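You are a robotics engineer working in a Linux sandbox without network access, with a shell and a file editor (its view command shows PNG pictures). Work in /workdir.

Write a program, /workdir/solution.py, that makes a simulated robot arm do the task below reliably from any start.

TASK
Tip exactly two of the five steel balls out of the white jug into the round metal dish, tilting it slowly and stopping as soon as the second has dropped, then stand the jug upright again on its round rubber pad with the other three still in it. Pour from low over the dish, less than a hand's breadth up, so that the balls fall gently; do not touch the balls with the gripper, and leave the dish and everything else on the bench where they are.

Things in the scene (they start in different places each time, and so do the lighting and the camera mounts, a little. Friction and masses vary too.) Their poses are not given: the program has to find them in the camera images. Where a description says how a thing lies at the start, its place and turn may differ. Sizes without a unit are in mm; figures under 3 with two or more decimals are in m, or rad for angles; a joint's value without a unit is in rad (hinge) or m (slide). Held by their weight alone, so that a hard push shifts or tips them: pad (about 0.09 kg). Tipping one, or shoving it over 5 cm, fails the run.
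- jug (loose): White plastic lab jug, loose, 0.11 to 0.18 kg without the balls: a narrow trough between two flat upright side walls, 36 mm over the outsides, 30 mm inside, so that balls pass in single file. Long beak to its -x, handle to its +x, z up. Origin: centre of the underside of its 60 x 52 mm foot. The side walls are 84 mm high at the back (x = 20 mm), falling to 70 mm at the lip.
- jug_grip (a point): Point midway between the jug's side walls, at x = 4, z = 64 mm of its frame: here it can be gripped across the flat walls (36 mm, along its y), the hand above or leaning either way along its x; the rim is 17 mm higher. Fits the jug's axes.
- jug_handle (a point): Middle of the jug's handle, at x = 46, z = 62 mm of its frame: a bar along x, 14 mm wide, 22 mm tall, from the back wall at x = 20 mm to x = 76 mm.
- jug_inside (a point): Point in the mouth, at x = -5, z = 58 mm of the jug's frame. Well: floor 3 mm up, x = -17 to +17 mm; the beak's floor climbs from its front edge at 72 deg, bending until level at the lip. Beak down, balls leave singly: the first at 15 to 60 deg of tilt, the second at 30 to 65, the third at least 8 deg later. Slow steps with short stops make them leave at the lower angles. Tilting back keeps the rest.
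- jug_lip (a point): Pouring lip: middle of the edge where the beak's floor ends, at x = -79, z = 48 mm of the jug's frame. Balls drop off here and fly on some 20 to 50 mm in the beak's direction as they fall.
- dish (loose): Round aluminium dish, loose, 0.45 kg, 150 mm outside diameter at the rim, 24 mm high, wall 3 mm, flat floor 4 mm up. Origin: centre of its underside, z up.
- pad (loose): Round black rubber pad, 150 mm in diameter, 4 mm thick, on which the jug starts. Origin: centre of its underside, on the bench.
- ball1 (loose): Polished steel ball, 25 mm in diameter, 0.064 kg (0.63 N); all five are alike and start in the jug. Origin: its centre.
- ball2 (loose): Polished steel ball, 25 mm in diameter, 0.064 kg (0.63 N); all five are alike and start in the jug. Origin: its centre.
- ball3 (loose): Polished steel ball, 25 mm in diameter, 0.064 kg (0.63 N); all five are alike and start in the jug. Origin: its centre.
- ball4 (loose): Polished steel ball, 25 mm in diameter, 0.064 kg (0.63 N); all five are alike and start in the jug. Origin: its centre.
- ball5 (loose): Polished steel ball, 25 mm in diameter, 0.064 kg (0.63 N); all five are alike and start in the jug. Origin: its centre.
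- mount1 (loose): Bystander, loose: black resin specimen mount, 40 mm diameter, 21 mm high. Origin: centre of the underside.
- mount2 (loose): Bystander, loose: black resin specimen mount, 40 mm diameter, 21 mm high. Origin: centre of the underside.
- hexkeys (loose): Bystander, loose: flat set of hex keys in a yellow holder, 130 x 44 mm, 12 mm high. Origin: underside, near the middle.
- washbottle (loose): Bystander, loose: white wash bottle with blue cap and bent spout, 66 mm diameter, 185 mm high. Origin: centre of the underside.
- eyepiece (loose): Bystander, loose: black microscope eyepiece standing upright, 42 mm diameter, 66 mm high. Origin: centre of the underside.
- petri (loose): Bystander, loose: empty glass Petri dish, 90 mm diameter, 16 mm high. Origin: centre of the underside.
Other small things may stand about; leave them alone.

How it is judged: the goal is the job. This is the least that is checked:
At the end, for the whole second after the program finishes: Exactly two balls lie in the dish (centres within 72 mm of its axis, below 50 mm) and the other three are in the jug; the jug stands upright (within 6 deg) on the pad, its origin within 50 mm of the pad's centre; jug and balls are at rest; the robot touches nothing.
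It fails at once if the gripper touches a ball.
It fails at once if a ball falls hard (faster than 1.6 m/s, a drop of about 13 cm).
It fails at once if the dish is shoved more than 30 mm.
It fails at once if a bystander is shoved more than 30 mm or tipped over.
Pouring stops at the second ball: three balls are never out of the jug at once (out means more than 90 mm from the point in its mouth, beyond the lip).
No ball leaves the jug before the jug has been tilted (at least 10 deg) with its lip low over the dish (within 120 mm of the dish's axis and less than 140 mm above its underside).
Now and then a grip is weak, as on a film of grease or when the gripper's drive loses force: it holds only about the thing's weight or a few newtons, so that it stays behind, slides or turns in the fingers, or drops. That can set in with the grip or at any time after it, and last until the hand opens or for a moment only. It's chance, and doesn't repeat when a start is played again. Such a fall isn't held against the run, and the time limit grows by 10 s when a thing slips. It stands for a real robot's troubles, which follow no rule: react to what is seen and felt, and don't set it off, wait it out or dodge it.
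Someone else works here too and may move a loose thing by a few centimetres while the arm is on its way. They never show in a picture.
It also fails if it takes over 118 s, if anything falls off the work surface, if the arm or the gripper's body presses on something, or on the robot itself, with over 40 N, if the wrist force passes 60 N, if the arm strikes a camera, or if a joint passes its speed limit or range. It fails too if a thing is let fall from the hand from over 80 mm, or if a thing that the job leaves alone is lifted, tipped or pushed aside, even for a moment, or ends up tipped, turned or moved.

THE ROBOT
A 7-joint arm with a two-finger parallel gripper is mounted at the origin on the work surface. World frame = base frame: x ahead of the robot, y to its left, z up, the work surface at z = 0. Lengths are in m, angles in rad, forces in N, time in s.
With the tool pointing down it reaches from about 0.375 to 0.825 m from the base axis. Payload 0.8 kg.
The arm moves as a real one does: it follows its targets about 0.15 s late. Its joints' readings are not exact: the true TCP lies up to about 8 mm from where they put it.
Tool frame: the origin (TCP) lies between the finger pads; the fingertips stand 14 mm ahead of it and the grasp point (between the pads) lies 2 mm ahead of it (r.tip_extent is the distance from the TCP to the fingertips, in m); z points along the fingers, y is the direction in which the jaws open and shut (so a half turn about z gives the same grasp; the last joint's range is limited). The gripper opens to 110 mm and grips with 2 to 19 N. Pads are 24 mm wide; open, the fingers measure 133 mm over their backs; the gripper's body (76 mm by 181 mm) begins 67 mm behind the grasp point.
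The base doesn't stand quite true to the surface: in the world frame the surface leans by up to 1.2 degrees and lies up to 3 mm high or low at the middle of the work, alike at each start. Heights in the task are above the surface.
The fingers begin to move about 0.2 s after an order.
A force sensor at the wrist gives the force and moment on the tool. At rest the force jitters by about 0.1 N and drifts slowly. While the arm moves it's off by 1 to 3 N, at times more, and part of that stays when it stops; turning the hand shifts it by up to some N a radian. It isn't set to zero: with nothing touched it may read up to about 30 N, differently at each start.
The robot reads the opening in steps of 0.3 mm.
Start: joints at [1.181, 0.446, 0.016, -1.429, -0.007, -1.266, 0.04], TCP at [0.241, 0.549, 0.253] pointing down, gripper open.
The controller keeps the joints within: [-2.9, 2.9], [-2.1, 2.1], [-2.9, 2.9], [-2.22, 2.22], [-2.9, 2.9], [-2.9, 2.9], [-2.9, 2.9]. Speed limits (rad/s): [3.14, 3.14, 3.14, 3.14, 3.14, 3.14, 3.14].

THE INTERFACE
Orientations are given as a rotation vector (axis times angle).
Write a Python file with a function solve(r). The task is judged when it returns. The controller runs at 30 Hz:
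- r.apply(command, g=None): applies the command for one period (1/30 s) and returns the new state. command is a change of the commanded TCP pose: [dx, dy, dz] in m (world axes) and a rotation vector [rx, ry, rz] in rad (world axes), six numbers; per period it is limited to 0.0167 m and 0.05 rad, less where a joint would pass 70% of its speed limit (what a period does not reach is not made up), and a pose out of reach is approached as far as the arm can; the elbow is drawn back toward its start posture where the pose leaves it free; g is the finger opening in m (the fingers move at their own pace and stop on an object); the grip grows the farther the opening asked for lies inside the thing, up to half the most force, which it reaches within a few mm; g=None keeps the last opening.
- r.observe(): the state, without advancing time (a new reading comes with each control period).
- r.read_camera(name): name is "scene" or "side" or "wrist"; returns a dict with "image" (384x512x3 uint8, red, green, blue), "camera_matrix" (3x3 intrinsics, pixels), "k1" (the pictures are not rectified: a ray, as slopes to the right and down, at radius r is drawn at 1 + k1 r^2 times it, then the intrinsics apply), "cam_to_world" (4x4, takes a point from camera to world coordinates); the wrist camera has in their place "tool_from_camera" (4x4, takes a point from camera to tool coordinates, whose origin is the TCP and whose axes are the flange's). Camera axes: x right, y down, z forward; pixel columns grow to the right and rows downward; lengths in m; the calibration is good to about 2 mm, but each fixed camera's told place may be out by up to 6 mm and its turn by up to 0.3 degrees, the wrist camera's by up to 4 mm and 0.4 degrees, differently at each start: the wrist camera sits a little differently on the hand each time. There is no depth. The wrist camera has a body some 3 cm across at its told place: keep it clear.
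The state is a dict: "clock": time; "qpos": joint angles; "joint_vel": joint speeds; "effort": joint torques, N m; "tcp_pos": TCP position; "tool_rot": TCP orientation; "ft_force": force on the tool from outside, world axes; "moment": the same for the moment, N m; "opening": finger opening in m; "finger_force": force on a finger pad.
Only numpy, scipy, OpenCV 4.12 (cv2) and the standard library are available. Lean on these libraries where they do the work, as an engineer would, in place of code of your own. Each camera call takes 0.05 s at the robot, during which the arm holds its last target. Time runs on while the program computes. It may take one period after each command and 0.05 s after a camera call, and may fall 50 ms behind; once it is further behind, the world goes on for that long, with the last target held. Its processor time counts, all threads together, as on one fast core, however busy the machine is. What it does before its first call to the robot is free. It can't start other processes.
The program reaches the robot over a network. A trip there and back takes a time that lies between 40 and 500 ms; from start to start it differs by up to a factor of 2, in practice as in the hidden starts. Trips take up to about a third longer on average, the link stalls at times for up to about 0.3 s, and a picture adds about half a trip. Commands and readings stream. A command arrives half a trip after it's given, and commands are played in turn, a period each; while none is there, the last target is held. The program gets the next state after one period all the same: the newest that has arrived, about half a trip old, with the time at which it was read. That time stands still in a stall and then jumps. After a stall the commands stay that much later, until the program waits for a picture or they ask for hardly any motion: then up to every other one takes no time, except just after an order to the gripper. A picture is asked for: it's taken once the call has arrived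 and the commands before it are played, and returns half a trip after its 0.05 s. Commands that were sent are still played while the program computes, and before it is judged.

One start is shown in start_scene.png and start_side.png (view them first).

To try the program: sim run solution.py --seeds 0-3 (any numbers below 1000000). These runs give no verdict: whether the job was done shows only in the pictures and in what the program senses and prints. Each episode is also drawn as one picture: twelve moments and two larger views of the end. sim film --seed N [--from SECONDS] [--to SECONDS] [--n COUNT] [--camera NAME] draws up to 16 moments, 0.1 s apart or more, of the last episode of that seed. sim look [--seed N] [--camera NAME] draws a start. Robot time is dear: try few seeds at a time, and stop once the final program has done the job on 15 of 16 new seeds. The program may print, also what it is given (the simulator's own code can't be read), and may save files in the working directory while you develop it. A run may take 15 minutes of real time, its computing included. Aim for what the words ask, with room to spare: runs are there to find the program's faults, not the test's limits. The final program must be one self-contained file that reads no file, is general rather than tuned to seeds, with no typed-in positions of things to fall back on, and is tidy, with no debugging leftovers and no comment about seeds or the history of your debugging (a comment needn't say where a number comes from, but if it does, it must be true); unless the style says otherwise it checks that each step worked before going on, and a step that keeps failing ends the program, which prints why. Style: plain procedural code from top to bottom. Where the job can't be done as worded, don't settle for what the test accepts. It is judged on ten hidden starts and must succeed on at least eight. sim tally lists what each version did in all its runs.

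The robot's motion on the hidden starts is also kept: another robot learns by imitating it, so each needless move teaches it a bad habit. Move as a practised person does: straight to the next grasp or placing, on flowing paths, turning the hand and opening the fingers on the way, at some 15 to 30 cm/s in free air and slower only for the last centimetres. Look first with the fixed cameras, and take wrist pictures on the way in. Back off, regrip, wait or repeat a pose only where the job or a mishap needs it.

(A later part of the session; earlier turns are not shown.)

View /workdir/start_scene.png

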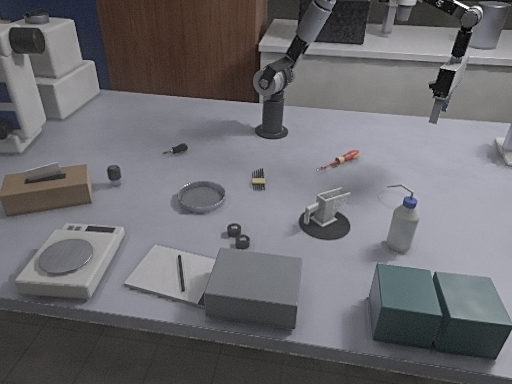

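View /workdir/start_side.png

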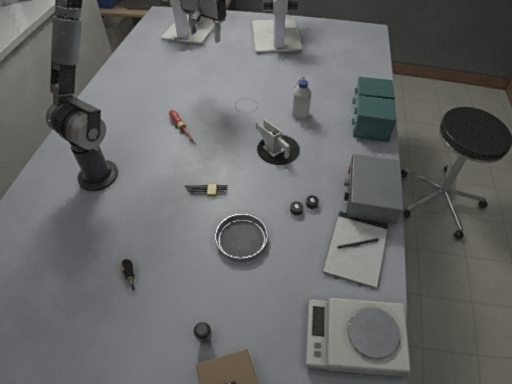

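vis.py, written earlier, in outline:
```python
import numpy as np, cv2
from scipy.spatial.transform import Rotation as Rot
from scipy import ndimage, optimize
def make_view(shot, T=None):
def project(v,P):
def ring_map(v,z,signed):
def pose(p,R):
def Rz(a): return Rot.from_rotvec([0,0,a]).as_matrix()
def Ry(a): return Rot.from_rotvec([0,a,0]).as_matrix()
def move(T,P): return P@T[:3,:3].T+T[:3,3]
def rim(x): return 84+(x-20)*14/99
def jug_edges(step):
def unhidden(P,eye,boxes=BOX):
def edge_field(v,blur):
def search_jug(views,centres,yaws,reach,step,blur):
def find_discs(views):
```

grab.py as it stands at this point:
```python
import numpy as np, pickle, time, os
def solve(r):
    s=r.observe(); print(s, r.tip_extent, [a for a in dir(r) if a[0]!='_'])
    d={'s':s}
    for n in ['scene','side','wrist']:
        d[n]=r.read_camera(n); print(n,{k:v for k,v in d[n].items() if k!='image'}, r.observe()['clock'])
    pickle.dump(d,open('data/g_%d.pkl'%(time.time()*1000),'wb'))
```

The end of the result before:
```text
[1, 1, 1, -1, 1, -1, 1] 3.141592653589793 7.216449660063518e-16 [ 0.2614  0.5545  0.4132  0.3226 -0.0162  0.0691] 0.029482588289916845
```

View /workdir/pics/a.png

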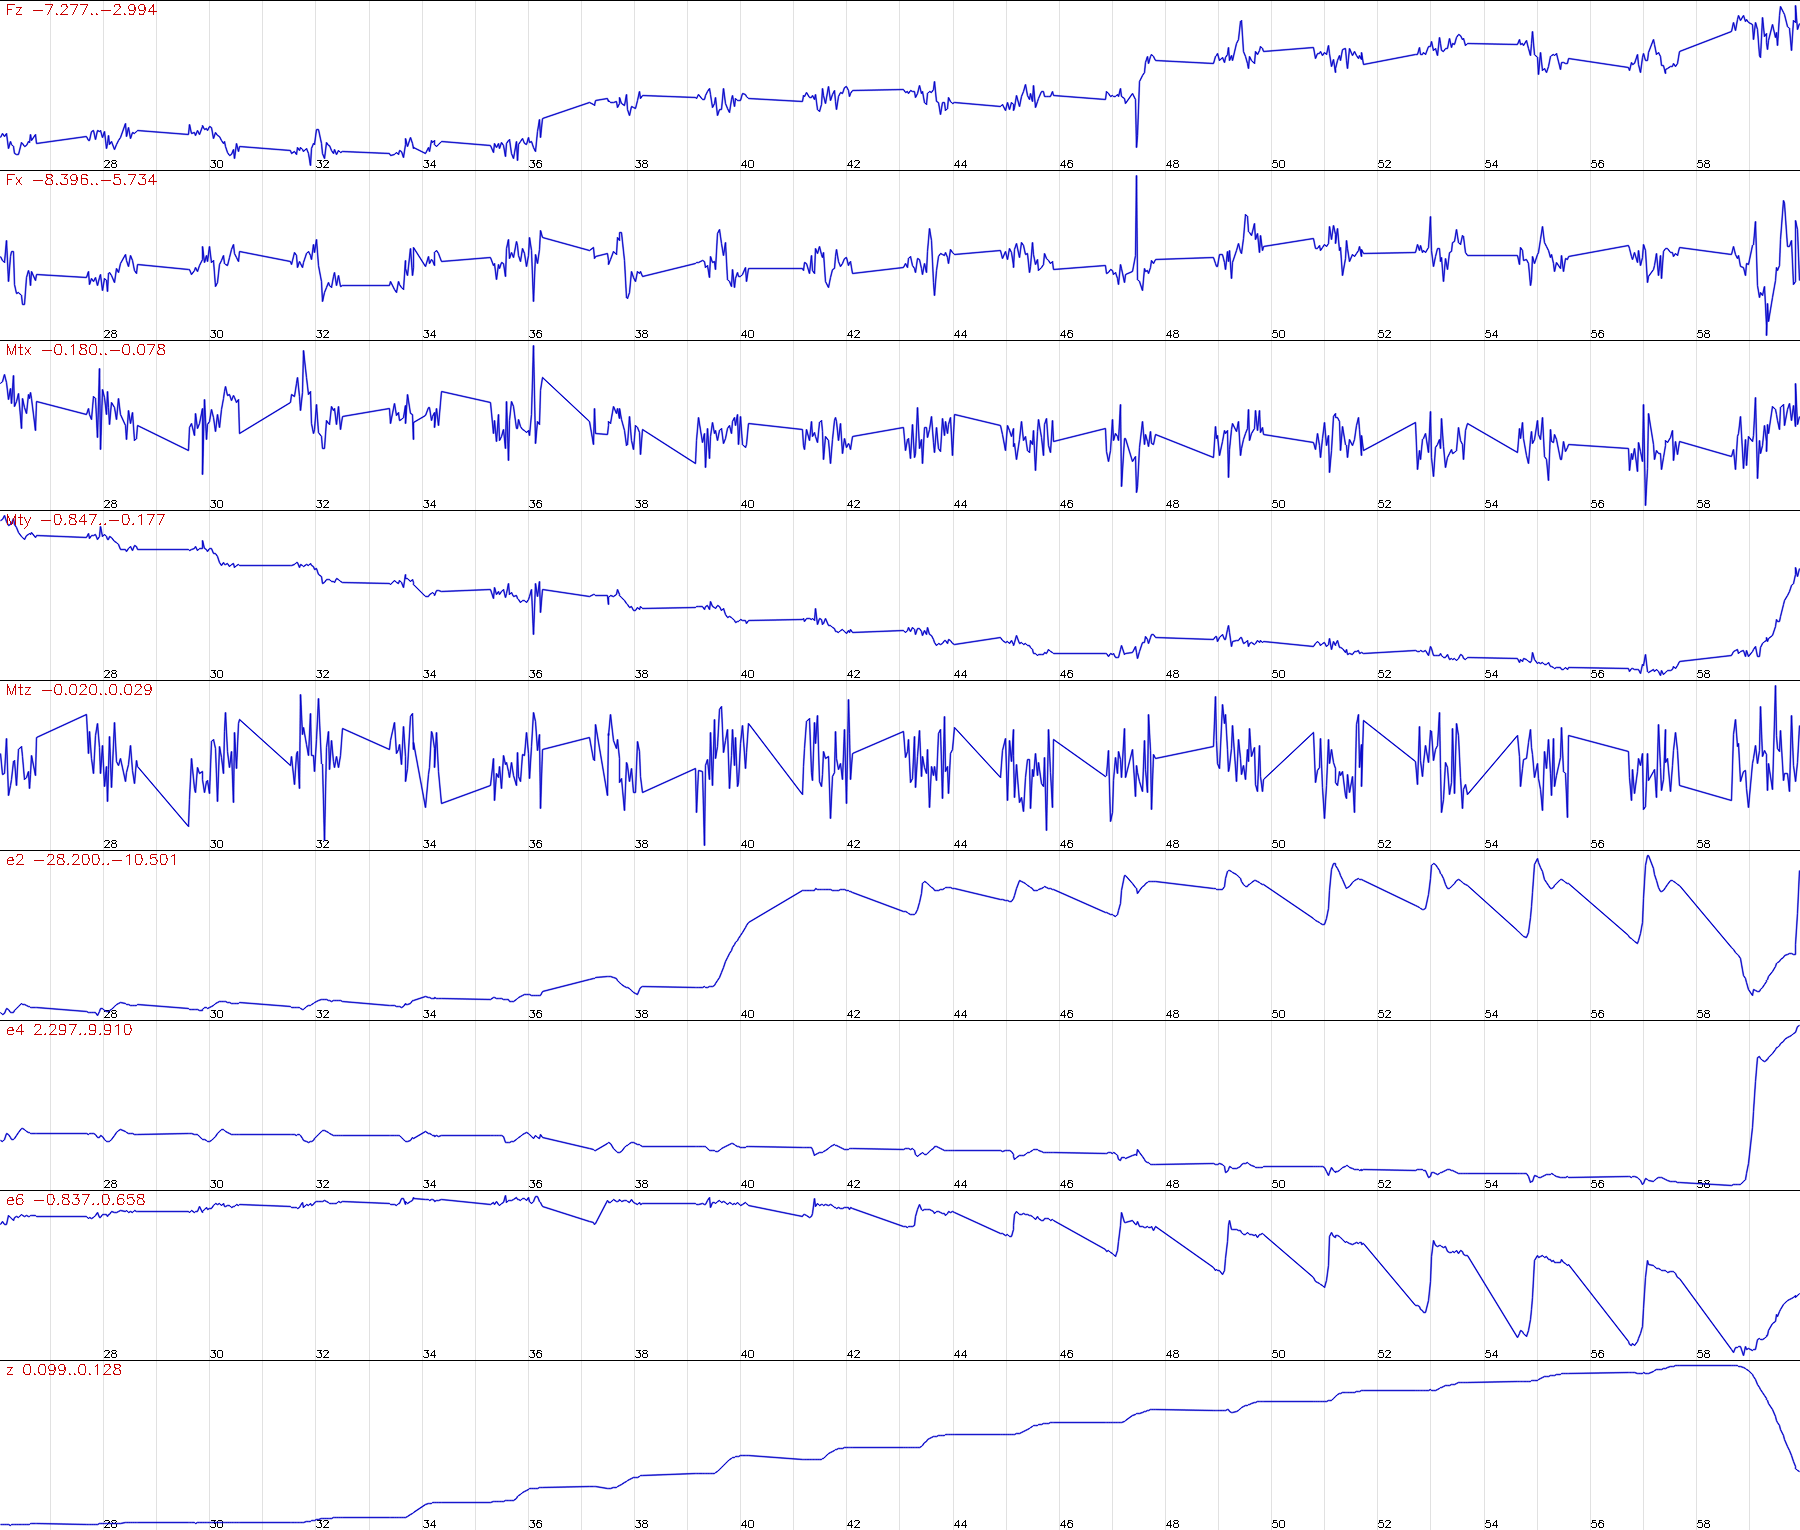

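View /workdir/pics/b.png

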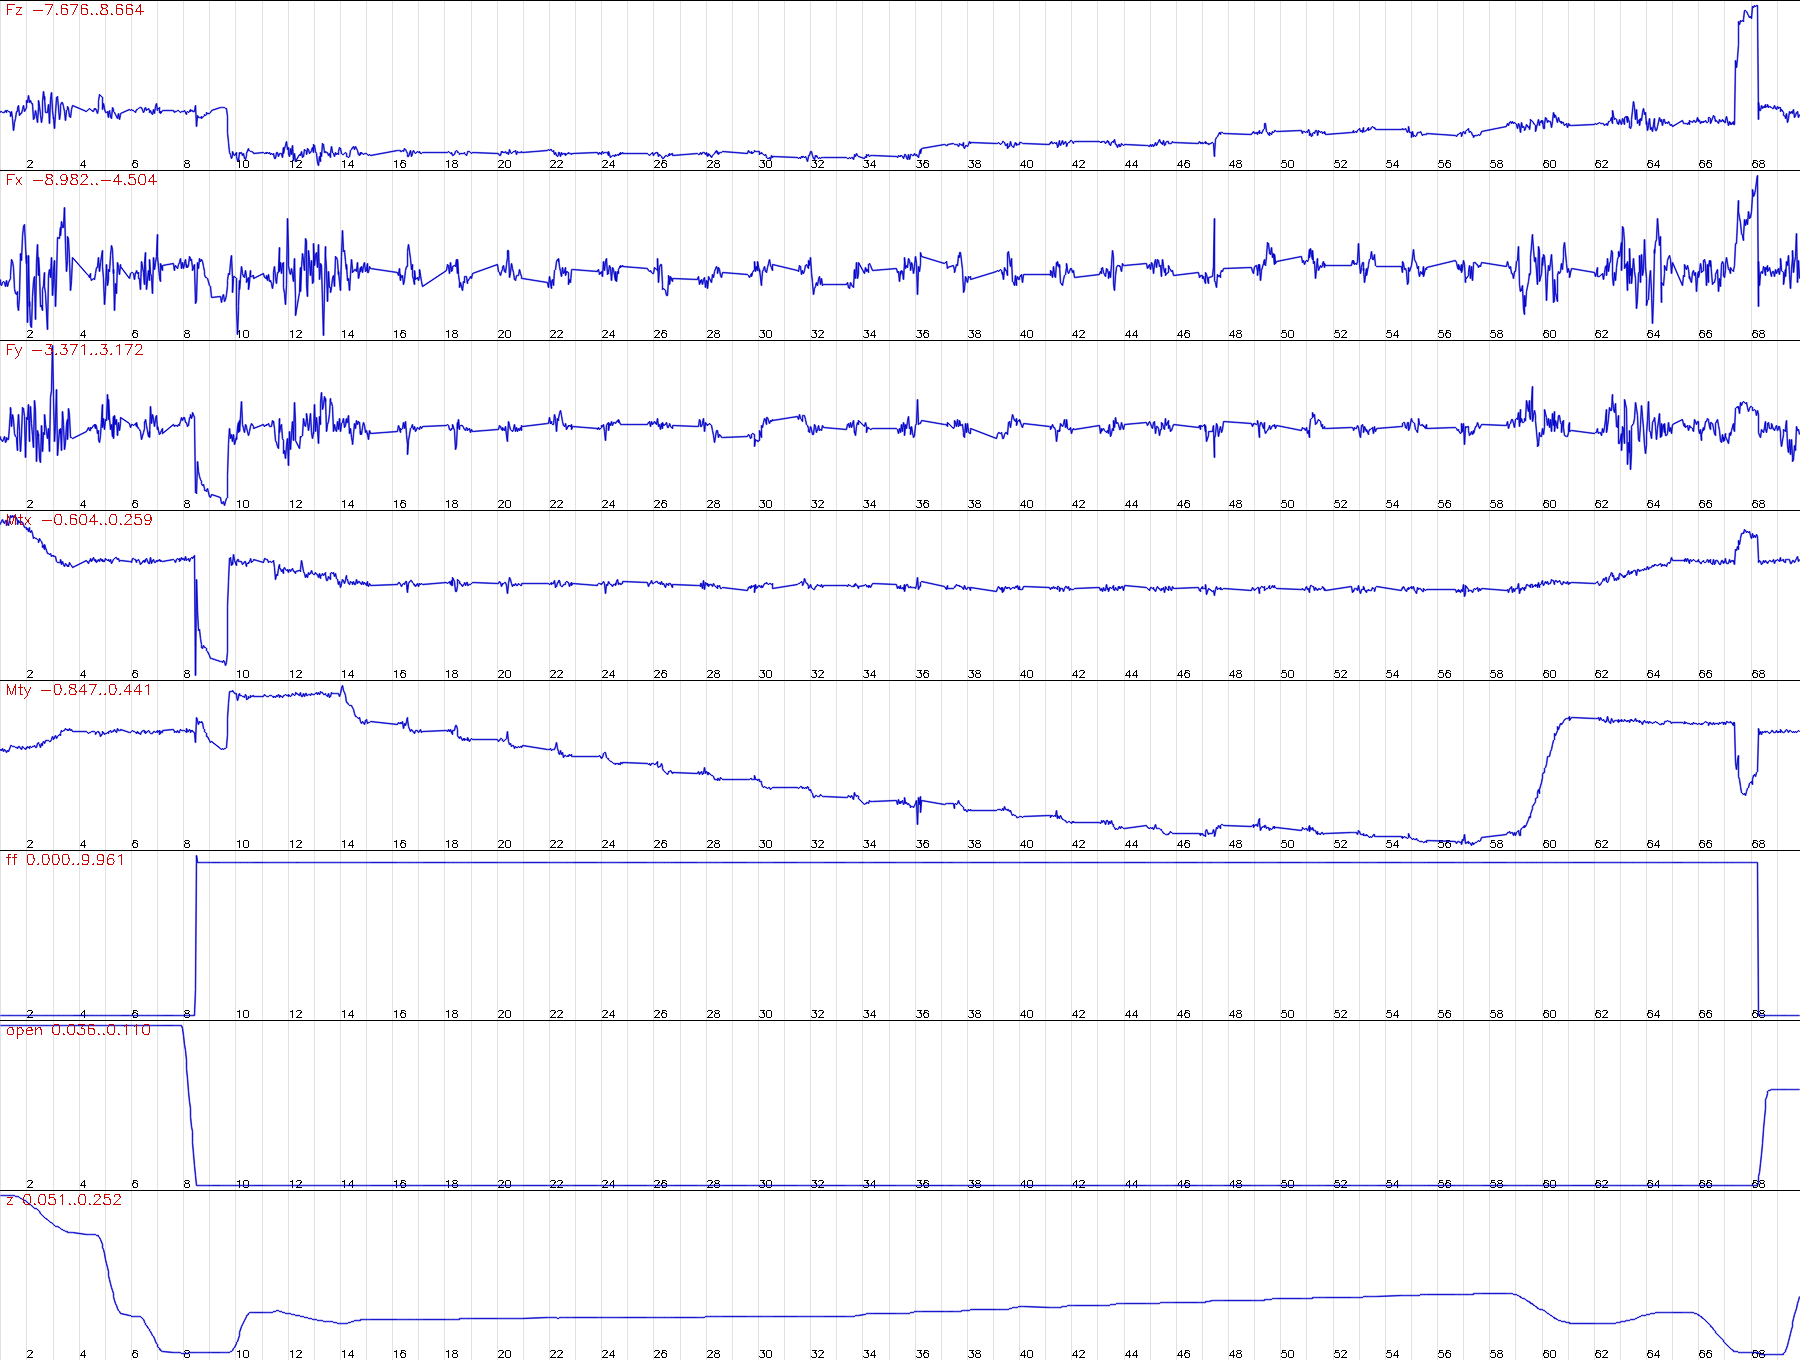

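```bash
cd /workdir; cat > v3.py <<'E'
from vis import *
import pickle,glob,sys
LOG,PICS,J,G,dish=pickle.load(open(sorted(glob.glob('data/e_*'))[-1],'rb'))
np.set_printoptions(precision=4,suppress=True,linewidth=200)
A=lambda k:np.array([l[0][k] for l in LOG])
t=A('clock');F=A('ft_force');M=A('moment');R=Rot.from_rotvec(A('tool_rot')).as_matrix();q=A('qpos');p=A('tcp_pos');E=A('effort')
sg=[1,1,1,-1,1,-1,1]
rows=[]
for qq in q[::5]:
    Rr=np.eye(3); r=[np.eye(3)[:,2:]]
    for i in range(7):
        Rr=Rr@(Rz(sg[i]*qq[i]) if i%2==0 else Ry(sg[i]*qq[i]))
        r.append(Rr[:,:2] if i%2==0 and i<6 else Rr[:,[0,2]] if i<6 else Rr[:,:2])
    rows.append(np.hstack(r))
X=np.vstack(rows); c=np.linalg.lstsq(X,p[::5].ravel(),rcond=None)[0]; print(c[0],c[1:].reshape(-1,2),np.abs(X@c-p[::5].ravel()).max())
ax=R[len(R)//2][:,1]; print(ax)
for tag,n,sh,s,k in PICS:
    if n=='wrist':
        sl=slice(k,k+6); print(tag,F[sl].mean(0),(M[sl]@ax).mean().round(4),(M[sl]@ax).std().round(4),M[sl].mean(0))
print(M[-20:].mean(0),F[-20:].mean(0),M[:5].mean(0))
E
python3 v3.py
```

```text
0.23017999999999783 [[-0.      0.0644]
 [-0.      0.4682]
 [-0.     -0.0504]
 [-0.      0.4157]
 [-0.     -0.0349]
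 [ 0.      0.2751]
 [-0.      0.    ]] 1.3877787807814457e-15
[-0.5486 -0.8361  0.0001]
pre [-7.3428 -0.279  -2.0522] 0.0526 0.0043 [-0.0036 -0.0606 -0.0405]
pre2 [-7.3002 -0.1082 -2.0922] 0.0547 0.0038 [ 0.001  -0.0661 -0.0406]
at [-7.0818 -0.1282 -2.1989] 0.0574 0.0065 [-0.0011 -0.0679 -0.0494]
closed [-7.9561 -3.2533 -1.8458] 0.2196 0.0071 [-0.5129  0.0739  0.1522]
lift [-7.3449 -0.0879 -6.4393] 0.2945 0.0043 [-0.0006 -0.3519 -0.042 ]
t10 [-7.2949 -0.2758 -6.2163] 0.1308 0.0048 [-0.1659 -0.0475  0.0201]
t12.5 [-7.1022 -0.196  -6.4133] 0.0722 0.0079 [-0.1275 -0.0027  0.0097]
t15 [-7.1842 -0.2454 -6.5182] 0.001 0.0074 [-0.0927  0.0596  0.0089]
t17.5 [-7.5362  0.0185 -6.14  ] -0.0784 0.0051 [-0.0501  0.1267  0.005 ]
t20 [-7.2117 -0.2171 -6.4485] -0.137 0.0058 [-0.0209  0.1776  0.0006]
t22.5 [-7.1941 -0.0377 -6.557 ] -0.1949 0.0072 [ 0.015   0.2233 -0.0128]
t25 [-7.459  -0.0843 -6.5188] -0.264 0.0073 [ 0.0465  0.2852 -0.0213]
t27.5 [-7.3194 -0.5541 -6.3908] -0.3188 0.0049 [ 0.0649  0.3387 -0.0147]
t30 [-7.1563  0.172  -6.9105] -0.385 0.007 [ 0.1228  0.38   -0.0229]
t32.5 [-7.5782 -0.1352 -6.9666] -0.4591 0.0068 [ 0.1542  0.4479 -0.0377]
t35 [-7.2557 -0.3254 -6.7923] -0.5016 0.0144 [ 0.1708  0.4879 -0.0345]
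t37.5 [-7.048  -0.0554 -5.6015] -0.5128 0.0031 [ 0.1793  0.4957 -0.0519]
t40 [-7.1992 -0.4942 -5.4735] -0.5631 0.0047 [ 0.1971  0.5442 -0.0459]
t42.5 [-7.2418 -0.1874 -5.4507] -0.6136 0.0048 [ 0.2341  0.5803 -0.0598]
t45 [-7.2012 -0.292  -5.3136] -0.6594 0.0083 [ 0.2593  0.6186 -0.0656]
t47.5 [-7.0403 -0.0828 -5.6992] -0.7061 0.0083 [ 0.2896  0.6544 -0.0677]
t50 [-7.3316 -0.1766 -5.4178] -0.7607 0.0046 [ 0.3152  0.703  -0.0688]
t52.5 [-7.1546 -0.0763 -4.3999] -0.6916 0.0094 [ 0.2867  0.639  -0.0869]
t55 [-6.923  -0.2604 -4.2909] -0.7178 0.0066 [ 0.2993  0.6621 -0.0861]
t57.5 [-6.9701 -0.2337 -4.284 ] -0.7478 0.0022 [ 0.3183  0.6856 -0.0919]
t60 [-7.0852 -0.0959 -4.0111] -0.7837 0.0054 [ 0.3447  0.7112 -0.0942]
t62.5 [-7.0506 -0.3038 -4.5701] -0.8241 0.0045 [ 0.3604  0.7492 -0.1032]
t65 [-7.0795 -0.042  -3.4861] -0.75 0.0084 [ 0.3335  0.6782 -0.1066]
back [-7.2705 -0.3716 -3.4777] 0.1742 0.0027 [-0.1764 -0.0926  0.0464]
over [-7.2496 -0.0911 -3.3958] 0.1146 0.0072 [ 0.0015 -0.138  -0.0394]
[-0.0008 -0.0672 -0.042 ] [-7.085  -0.7548 -2.5061] [ 0.0103  0.2354 -0.0898]
```

```bash
cd /workdir; sim run grab.py --seeds 12-27 | grep -c ran; cat > t3.py <<'E'
from vis import *
import pickle,glob,time
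np.set_printoptions(precision=3,suppress=True,linewidth=200)
D=[pickle.load(open(f,'rb')) for f in sorted(glob.glob('data/g_*'))]
X,Y=np.meshgrid(XS,YS)
def top(v,z):
    uv=project(v,np.stack([X,Y,np.full_like(X,z)],-1)).astype(np.float32)
    return cv2.remap(v['rgb'],uv,None,cv2.INTER_LINEAR).astype(np.float32)
T=[]
for i,d in enumerate(D):
    V=[make_view(d[n]) for n in('scene','side')]
    pad,dish=find_discs(V)
    yaws=np.radians(np.arange(-180,180,5))
    off,yaw,S=search_jug(V,pad,yaws,0.042,0.003,0.8)
    b=S.max(1); far=np.abs((yaws-yaw+np.pi)%(2*np.pi)-np.pi)>.5
    B=[]
    for v in V:
        t=top(v,0.165); B.append(cv2.GaussianBlur((t[...,2]-t[...,:2].max(2))/(t[...,2]+20),(0,0),5))
    S=np.minimum(*B); j=np.unravel_index(S.argmax(),S.shape); bo=np.array([X[j],Y[j]])
    p,q=pad.mean(0)[:2],dish.mean(0)[:2]
    print(i,p,q,'r %.2f %.2f'%(np.hypot(*p),np.hypot(*q)),np.degrees(yaw).round(),b.max().round(2),b[far].max().round(2),bo,S.max().round(2),'d %.3f'%min(np.linalg.norm(bo-p),np.linalg.norm(bo-q)),'pad' if p[1]>0 else 'dish',(pad[0]-pad[1])[:2])
    im=top(V[0],0.01)[...,::-1].astype(np.uint8).copy()
    for c,col in((p,(0,0,255)),(q,(0,255,0)),(bo,(255,0,0))): cv2.circle(im,(int((c[0]-XS[0])/CELL),int((c[1]-YS[0])/CELL)),38,col,2)
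    T.append(cv2.resize(im,None,fx=.65,fy=.65))
cv2.imwrite('pics/z.png',np.vstack([np.hstack(T[a:a+7]) for a in range(0,28,7)]))
E
python3 t3.py
```

View /workdir/pics/z.png

```text
16
0 [ 0.644 -0.112] [0.465 0.104] r 0.65 0.48 15.0 0.61 0.38 [0.58 0.41] 0.08 d 0.327 dish [0.008 0.004]
1 [0.585 0.1  ] [ 0.428 -0.232] r 0.59 0.49 -75.0 0.6 0.34 [0.592 0.426] 0.13 d 0.326 pad [-0.01  0.  ]
2 [0.555 0.146] [ 0.398 -0.247] r 0.57 0.47 -50.0 0.57 0.32 [0.656 0.444] 0.1 d 0.315 pad [-0.002  0.004]
3 [ 0.575 -0.195] [0.505 0.254] r 0.61 0.57 0.0 0.58 0.31 [0.62  0.404] 0.11 d 0.189 dish [-0.006 -0.002]
4 [0.534 0.173] [ 0.453 -0.138] r 0.56 0.47 20.0 0.56 0.28 [0.59  0.412] 0.09 d 0.245 pad [0.004 0.002]
5 [ 0.53  -0.238] [0.574 0.117] r 0.58 0.59 -35.0 0.62 0.32 [0.67 0.4 ] 0.13 d 0.299 dish [-0.004 -0.008]
6 [0.595 0.191] [ 0.495 -0.178] r 0.62 0.53 -5.0 0.56 0.34 [0.64  0.382] 0.11 d 0.196 pad [-0.002  0.006]
7 [0.599 0.075] [ 0.49  -0.159] r 0.60 0.52 10.0 0.54 0.34 [0.672 0.432] 0.12 d 0.364 pad [ 0.002 -0.006]
8 [0.49  0.133] [ 0.44  -0.188] r 0.51 0.48 -45.0 0.53 0.31 [0.586 0.402] 0.05 d 0.286 pad [0.016 0.01 ]
9 [0.47  0.236] [ 0.565 -0.141] r 0.53 0.58 -25.0 0.49 0.32 [0.636 0.414] 0.07 d 0.243 pad [0.008 0.004]
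10 [ 0.532 -0.158] [0.505 0.252] r 0.55 0.56 -10.0 0.54 0.29 [0.662 0.418] 0.1 d 0.228 dish [ 0.004 -0.004]
11 [ 0.418 -0.313] [0.361 0.259] r 0.52 0.44 -25.0 0.58 0.28 [0.606 0.372] 0.16 d 0.270 dish [-0.004 -0.006]
12 [0.477 0.277] [ 0.541 -0.156] r 0.55 0.56 -35.0 0.51 0.31 [0.68  0.396] 0.09 d 0.235 pad [0.006 0.01 ]
13 [ 0.466 -0.339] [0.525 0.325] r 0.58 0.62 15.0 0.61 0.35 [0.718 0.45 ] 0.1 d 0.230 dish [ 0.004 -0.002]
14 [0.497 0.269] [ 0.586 -0.189] r 0.57 0.62 50.0 0.55 0.3 [0.61 0.4 ] 0.11 d 0.173 pad [0.01  0.002]
15 [0.548 0.334] [ 0.577 -0.199] r 0.64 0.61 -10.0 0.5 0.33 [0.684 0.426] 0.08 d 0.164 pad [0.024 0.   ]
16 [ 0.539 -0.26 ] [0.454 0.166] r 0.60 0.48 0.0 0.55 0.31 [0.66  0.424] 0.08 d 0.330 dish [0.006 0.012]
17 [0.54 0.26] [ 0.513 -0.206] r 0.60 0.55 5.0 0.58 0.35 [0.658 0.412] 0.09 d 0.192 pad [0.012 0.   ]
18 [0.558 0.249] [ 0.453 -0.086] r 0.61 0.46 25.0 0.52 0.3 [0.686 0.362] 0.09 d 0.171 pad [ 0.016 -0.006]
19 [0.534 0.126] [ 0.474 -0.323] r 0.55 0.57 -40.0 0.5 0.31 [0.634 0.402] 0.13 d 0.294 pad [-0.008  0.   ]
20 [0.5  0.28] [ 0.505 -0.285] r 0.57 0.58 25.0 0.55 0.35 [0.648 0.404] 0.1 d 0.193 pad [0.    0.012]
21 [0.46  0.272] [ 0.541 -0.248] r 0.53 0.60 5.0 0.53 0.34 [0.62  0.398] 0.08 d 0.204 pad [0.008 0.008]
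22 [0.519 0.183] [ 0.508 -0.254] r 0.55 0.57 -40.0 0.55 0.32 [0.666 0.452] 0.11 d 0.307 pad [0.002 0.002]
23 [0.488 0.138] [ 0.572 -0.153] r 0.51 0.59 -25.0 0.52 0.3 [0.616 0.418] 0.09 d 0.308 pad [0.012 0.008]
24 [ 0.448 -0.24 ] [0.441 0.236] r 0.51 0.50 -10.0 0.53 0.32 [0.65  0.386] 0.08 d 0.257 dish [0.    0.004]
25 [0.573 0.065] [ 0.399 -0.202] r 0.58 0.45 15.0 0.54 0.27 [0.702 0.416] 0.12 d 0.374 pad [ 0.002 -0.006]
26 [ 0.563 -0.153] [0.516 0.239] r 0.58 0.57 -25.0 0.64 0.31 [0.624 0.4  ] 0.09 d 0.194 dish [0.002 0.006]
27 [0.509 0.21 ] [ 0.485 -0.25 ] r 0.55 0.55 -35.0 0.49 0.29 [0.68  0.346] 0.1 d 0.218 pad [0.014 0.008]
```

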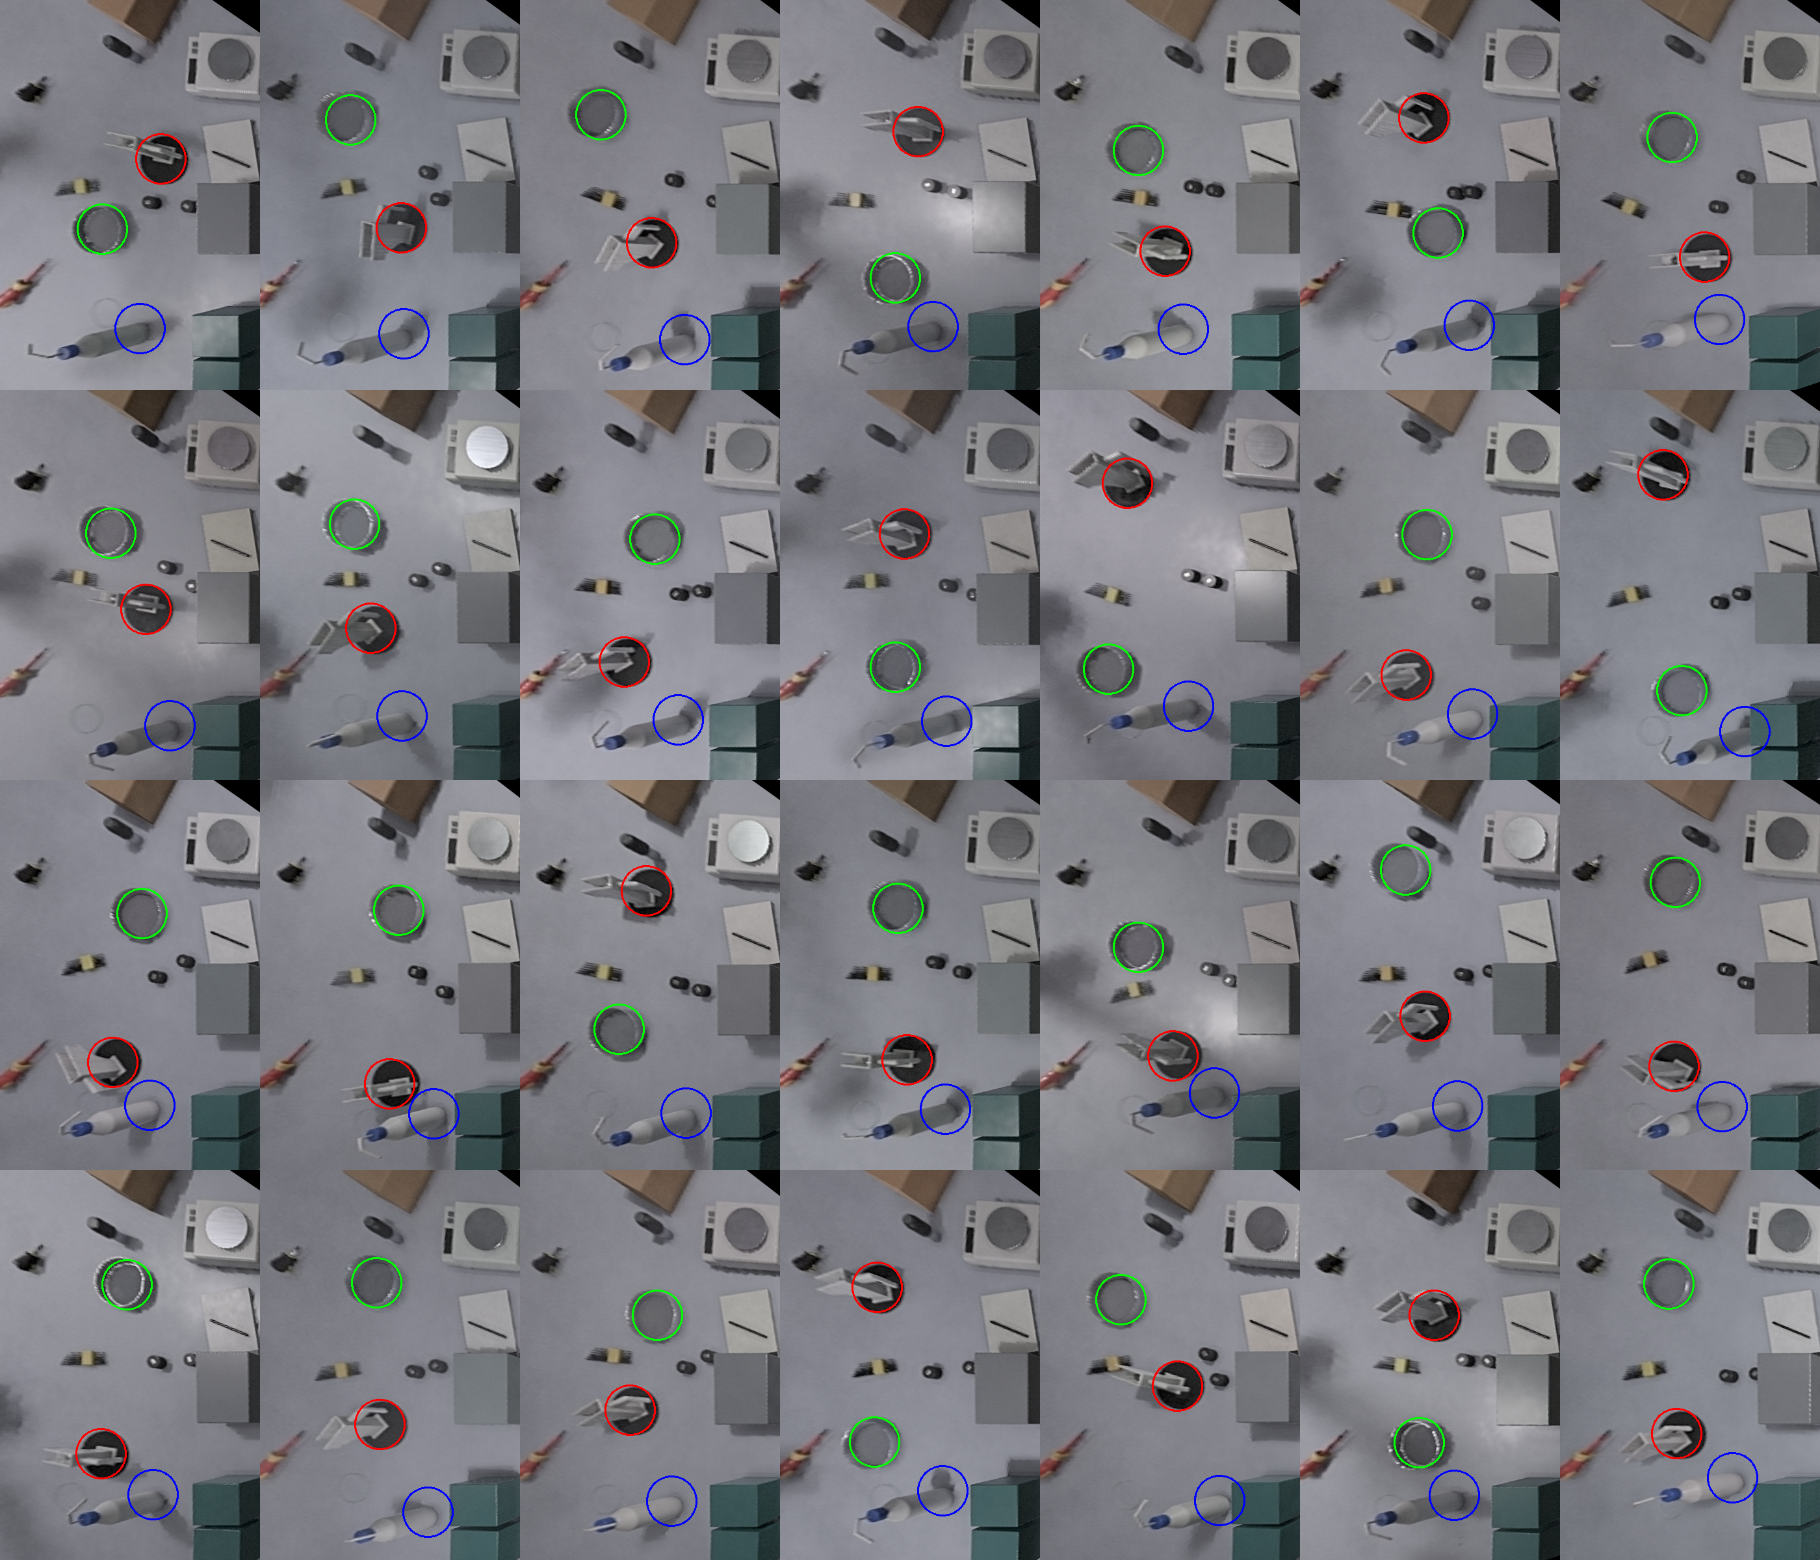

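```bash
cd /workdir; cat > vis2.py <<'E'
from vis import *
def jug_edges(step):
    E=[((20,-18,84),(20,18,84)),((17,-15,84),(17,15,84)),((76,-7,72),(76,7,72)),((-79,-15,48),(-79,15,48))]
    for s in(-1,1):
        E+=[((20,18*s,84),(-79,18*s,70)),((17,15*s,rim(17)),(-79,15*s,70)),
            ((22,7*s,72),(76,7*s,72)),((22,7*s,52),(62,7*s,52)),((76,7*s,70),(76,7*s,25)),((-30,26*s,4),(30,26*s,4)),((30*s,-26,4),(30*s,26,4)),
            ((20,18*s,6),(20,18*s,82)),((-79,18*s,48),(-79,18*s,70))]
    P=[];Tn=[]
    for a,b in np.array(E,float):
        L=np.linalg.norm(b-a); n=max(2,int(L/step))
        P.append(a+np.outer((np.arange(n)+.5)/n,b-a)); Tn.append(np.tile((b-a)/L,(n,1)))
    return np.vstack(P)/1000,np.vstack(Tn)
import vis; vis.jug_edges=jug_edges
P,Tn=jug_edges(4)
def outline(v,T):
    eye=(v['T'][:3,3]-T[:3,3])@T[:3,:3]; k=unhidden(P,eye)
    W=move(T,P[k]); d=project(v,move(T,P[k]+.001*Tn[k]))-project(v,W)
    ray=P[k]-eye; w=np.linalg.norm(np.cross(ray,Tn[k]),axis=1)/np.linalg.norm(ray,axis=1)
    a=2*np.arctan2(d[:,1],d[:,0])
    return P[k],(-np.c_[np.cos(a),np.sin(a)]*(w/w.sum())[:,None]).ravel()
def score(v,F,W,w):
    return cv2.remap(F,project(v,W).astype(np.float32),None,cv2.INTER_LINEAR).reshape(len(W),-1)@w
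def nudge(T,x): return T@pose(x[:3]*.001,Rot.from_rotvec(np.radians(x[3:])).as_matrix())
def refine(v,T,free,blurs=(3,1.2)):
    for b in blurs:
        F=edge_field(v,b); p,w=outline(v,T); B=np.eye(6)[free]
        o=optimize.minimize(lambda x:-score(v,F,move(nudge(T,x@B),p)[None],w)[0],np.zeros(len(free)),method='Nelder-Mead',options=dict(initial_simplex=np.vstack([np.zeros(len(free)),np.eye(len(free))*b]),xatol=.1,fatol=1e-3))
        T=nudge(T,o.x@B)
    return T,-o.fun
E
cat > t4.py <<'E'
from vis2 import *
import pickle,glob,time
np.set_printoptions(precision=4,suppress=True,linewidth=200)
LOG,PICS,J,G,dish=pickle.load(open(sorted(glob.glob('data/e_*'))[0],'rb'))
def tcp(s): return pose(s['tcp_pos'],Rot.from_rotvec(s['tool_rot']).as_matrix())
ims=[];H=None
for tag,n,sh,s,k in PICS:
    if n!='wrist': continue
    t=time.time()
    if tag in('pre','pre2','at'):
        v=make_view(sh,tcp(s)@sh['tool_from_camera']); T,sc=refine(v,J,[0,1,2,5]); J=T
    else:
        v=make_view(sh,sh['tool_from_camera'])
        if H is None: H,sc=refine(v,np.linalg.inv(tcp(s))@J,[0,1,2,5]); T=H; print(tcp(s)@H)
        else: T,sc=refine(v,H,[0,2,4])
    print(tag,T[:3,3],Rot.from_matrix(T[:3,:3] if H is None else H[:3,:3].T@T[:3,:3]).as_rotvec(degrees=True),round(sc,2),round(time.time()-t,3))
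    if tag in('pre','pre2','closed','t40'): ims.append(draw(v,T,2))
cv2.imwrite('pics/z.png',np.vstack([np.hstack(ims[:2]),np.hstack(ims[2:])]))
E
python3 t4.py
```

View /workdir/pics/z.png

```text
pre [ 0.5993 -0.1819  0.0088] [0.     0.     0.6988] 0.71 0.028
pre2 [ 0.596  -0.1837  0.0076] [0.     0.     0.3895] 0.59 0.026
at [ 0.5975 -0.1845  0.008 ] [0.    0.    2.627] 0.32 0.028
[[ 0.9991 -0.0424 -0.      0.5979]
 [ 0.0424  0.9991  0.     -0.1816]
 [-0.     -0.      1.      0.0102]
 [ 0.      0.      0.      1.    ]]
closed [ 0.0159 -0.0003  0.0417] [0. 0. 0.] 0.35 0.027
lift [ 0.0192 -0.0004  0.0429] [ 0.     -2.5622 -0.    ] 0.39 0.02
t10 [ 0.0191 -0.0004  0.0436] [-0.     -2.4141  0.    ] 0.29 0.022
t12.5 [ 0.019  -0.0004  0.0437] [ 0.     -2.3619  0.    ] 0.28 0.023
t15 [ 0.0181 -0.0004  0.0436] [-0.     -1.9872 -0.    ] 0.28 0.02
t17.5 [ 0.019  -0.0004  0.0437] [ 0.     -2.3057 -0.    ] 0.27 0.021
t20 [ 0.0151 -0.0003  0.0418] [-0.      0.5549 -0.    ] 0.26 0.018
t22.5 [ 0.0187 -0.0004  0.0437] [ 0.     -2.5946 -0.    ] 0.27 0.021
t25 [ 0.0187 -0.0004  0.0438] [-0.     -2.1908 -0.    ] 0.28 0.019
t27.5 [ 0.0184 -0.0004  0.0439] [ 0.     -2.1003 -0.    ] 0.28 0.019
t30 [ 0.018  -0.0004  0.0438] [ 0.     -1.8651 -0.    ] 0.27 0.019
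t32.5 [ 0.018  -0.0004  0.0442] [ 0.     -1.4359  0.    ] 0.27 0.019
t35 [ 0.0156 -0.0003  0.0418] [-0.     -0.0562  0.    ] 0.28 0.02
t37.5 [ 0.0196 -0.0005  0.0423] [ 0.     -2.7506  0.    ] 0.28 0.02
t40 [ 0.0192 -0.0004  0.0441] [-0.     -1.7696 -0.    ] 0.29 0.02
t42.5 [ 0.0165 -0.0004  0.0405] [-0.     -1.0072 -0.    ] 0.29 0.02
t45 [ 0.0169 -0.0004  0.0405] [-0.     -1.3568 -0.    ] 0.29 0.019
t47.5 [ 0.0194 -0.0005  0.0409] [-0.     -3.3577 -0.    ] 0.31 0.02
t50 [ 0.0199 -0.0005  0.0419] [-0.     -3.7262 -0.    ] 0.32 0.02
t52.5 [ 0.0198 -0.0005  0.0412] [ 0.     -3.7826 -0.    ] 0.35 0.02
t55 [ 0.0197 -0.0005  0.0418] [ 0.     -3.6179  0.    ] 0.35 0.02
t57.5 [ 0.0195 -0.0005  0.0418] [ 0.     -3.5062  0.    ] 0.36 0.019
t60 [ 0.0196 -0.0005  0.0418] [ 0.     -3.4674 -0.    ] 0.36 0.018
t62.5 [ 0.0195 -0.0005  0.0418] [-0.     -3.4522 -0.    ] 0.36 0.018
t65 [ 0.0194 -0.0005  0.0418] [ 0.     -3.3455  0.    ] 0.37 0.018
back [ 0.019  -0.0004  0.0426] [-0.     -2.5115 -0.    ] 0.3 0.018
over [ 0.0202 -0.0005  0.0423] [ 0.     -3.7074  0.    ] 0.41 0.017
```

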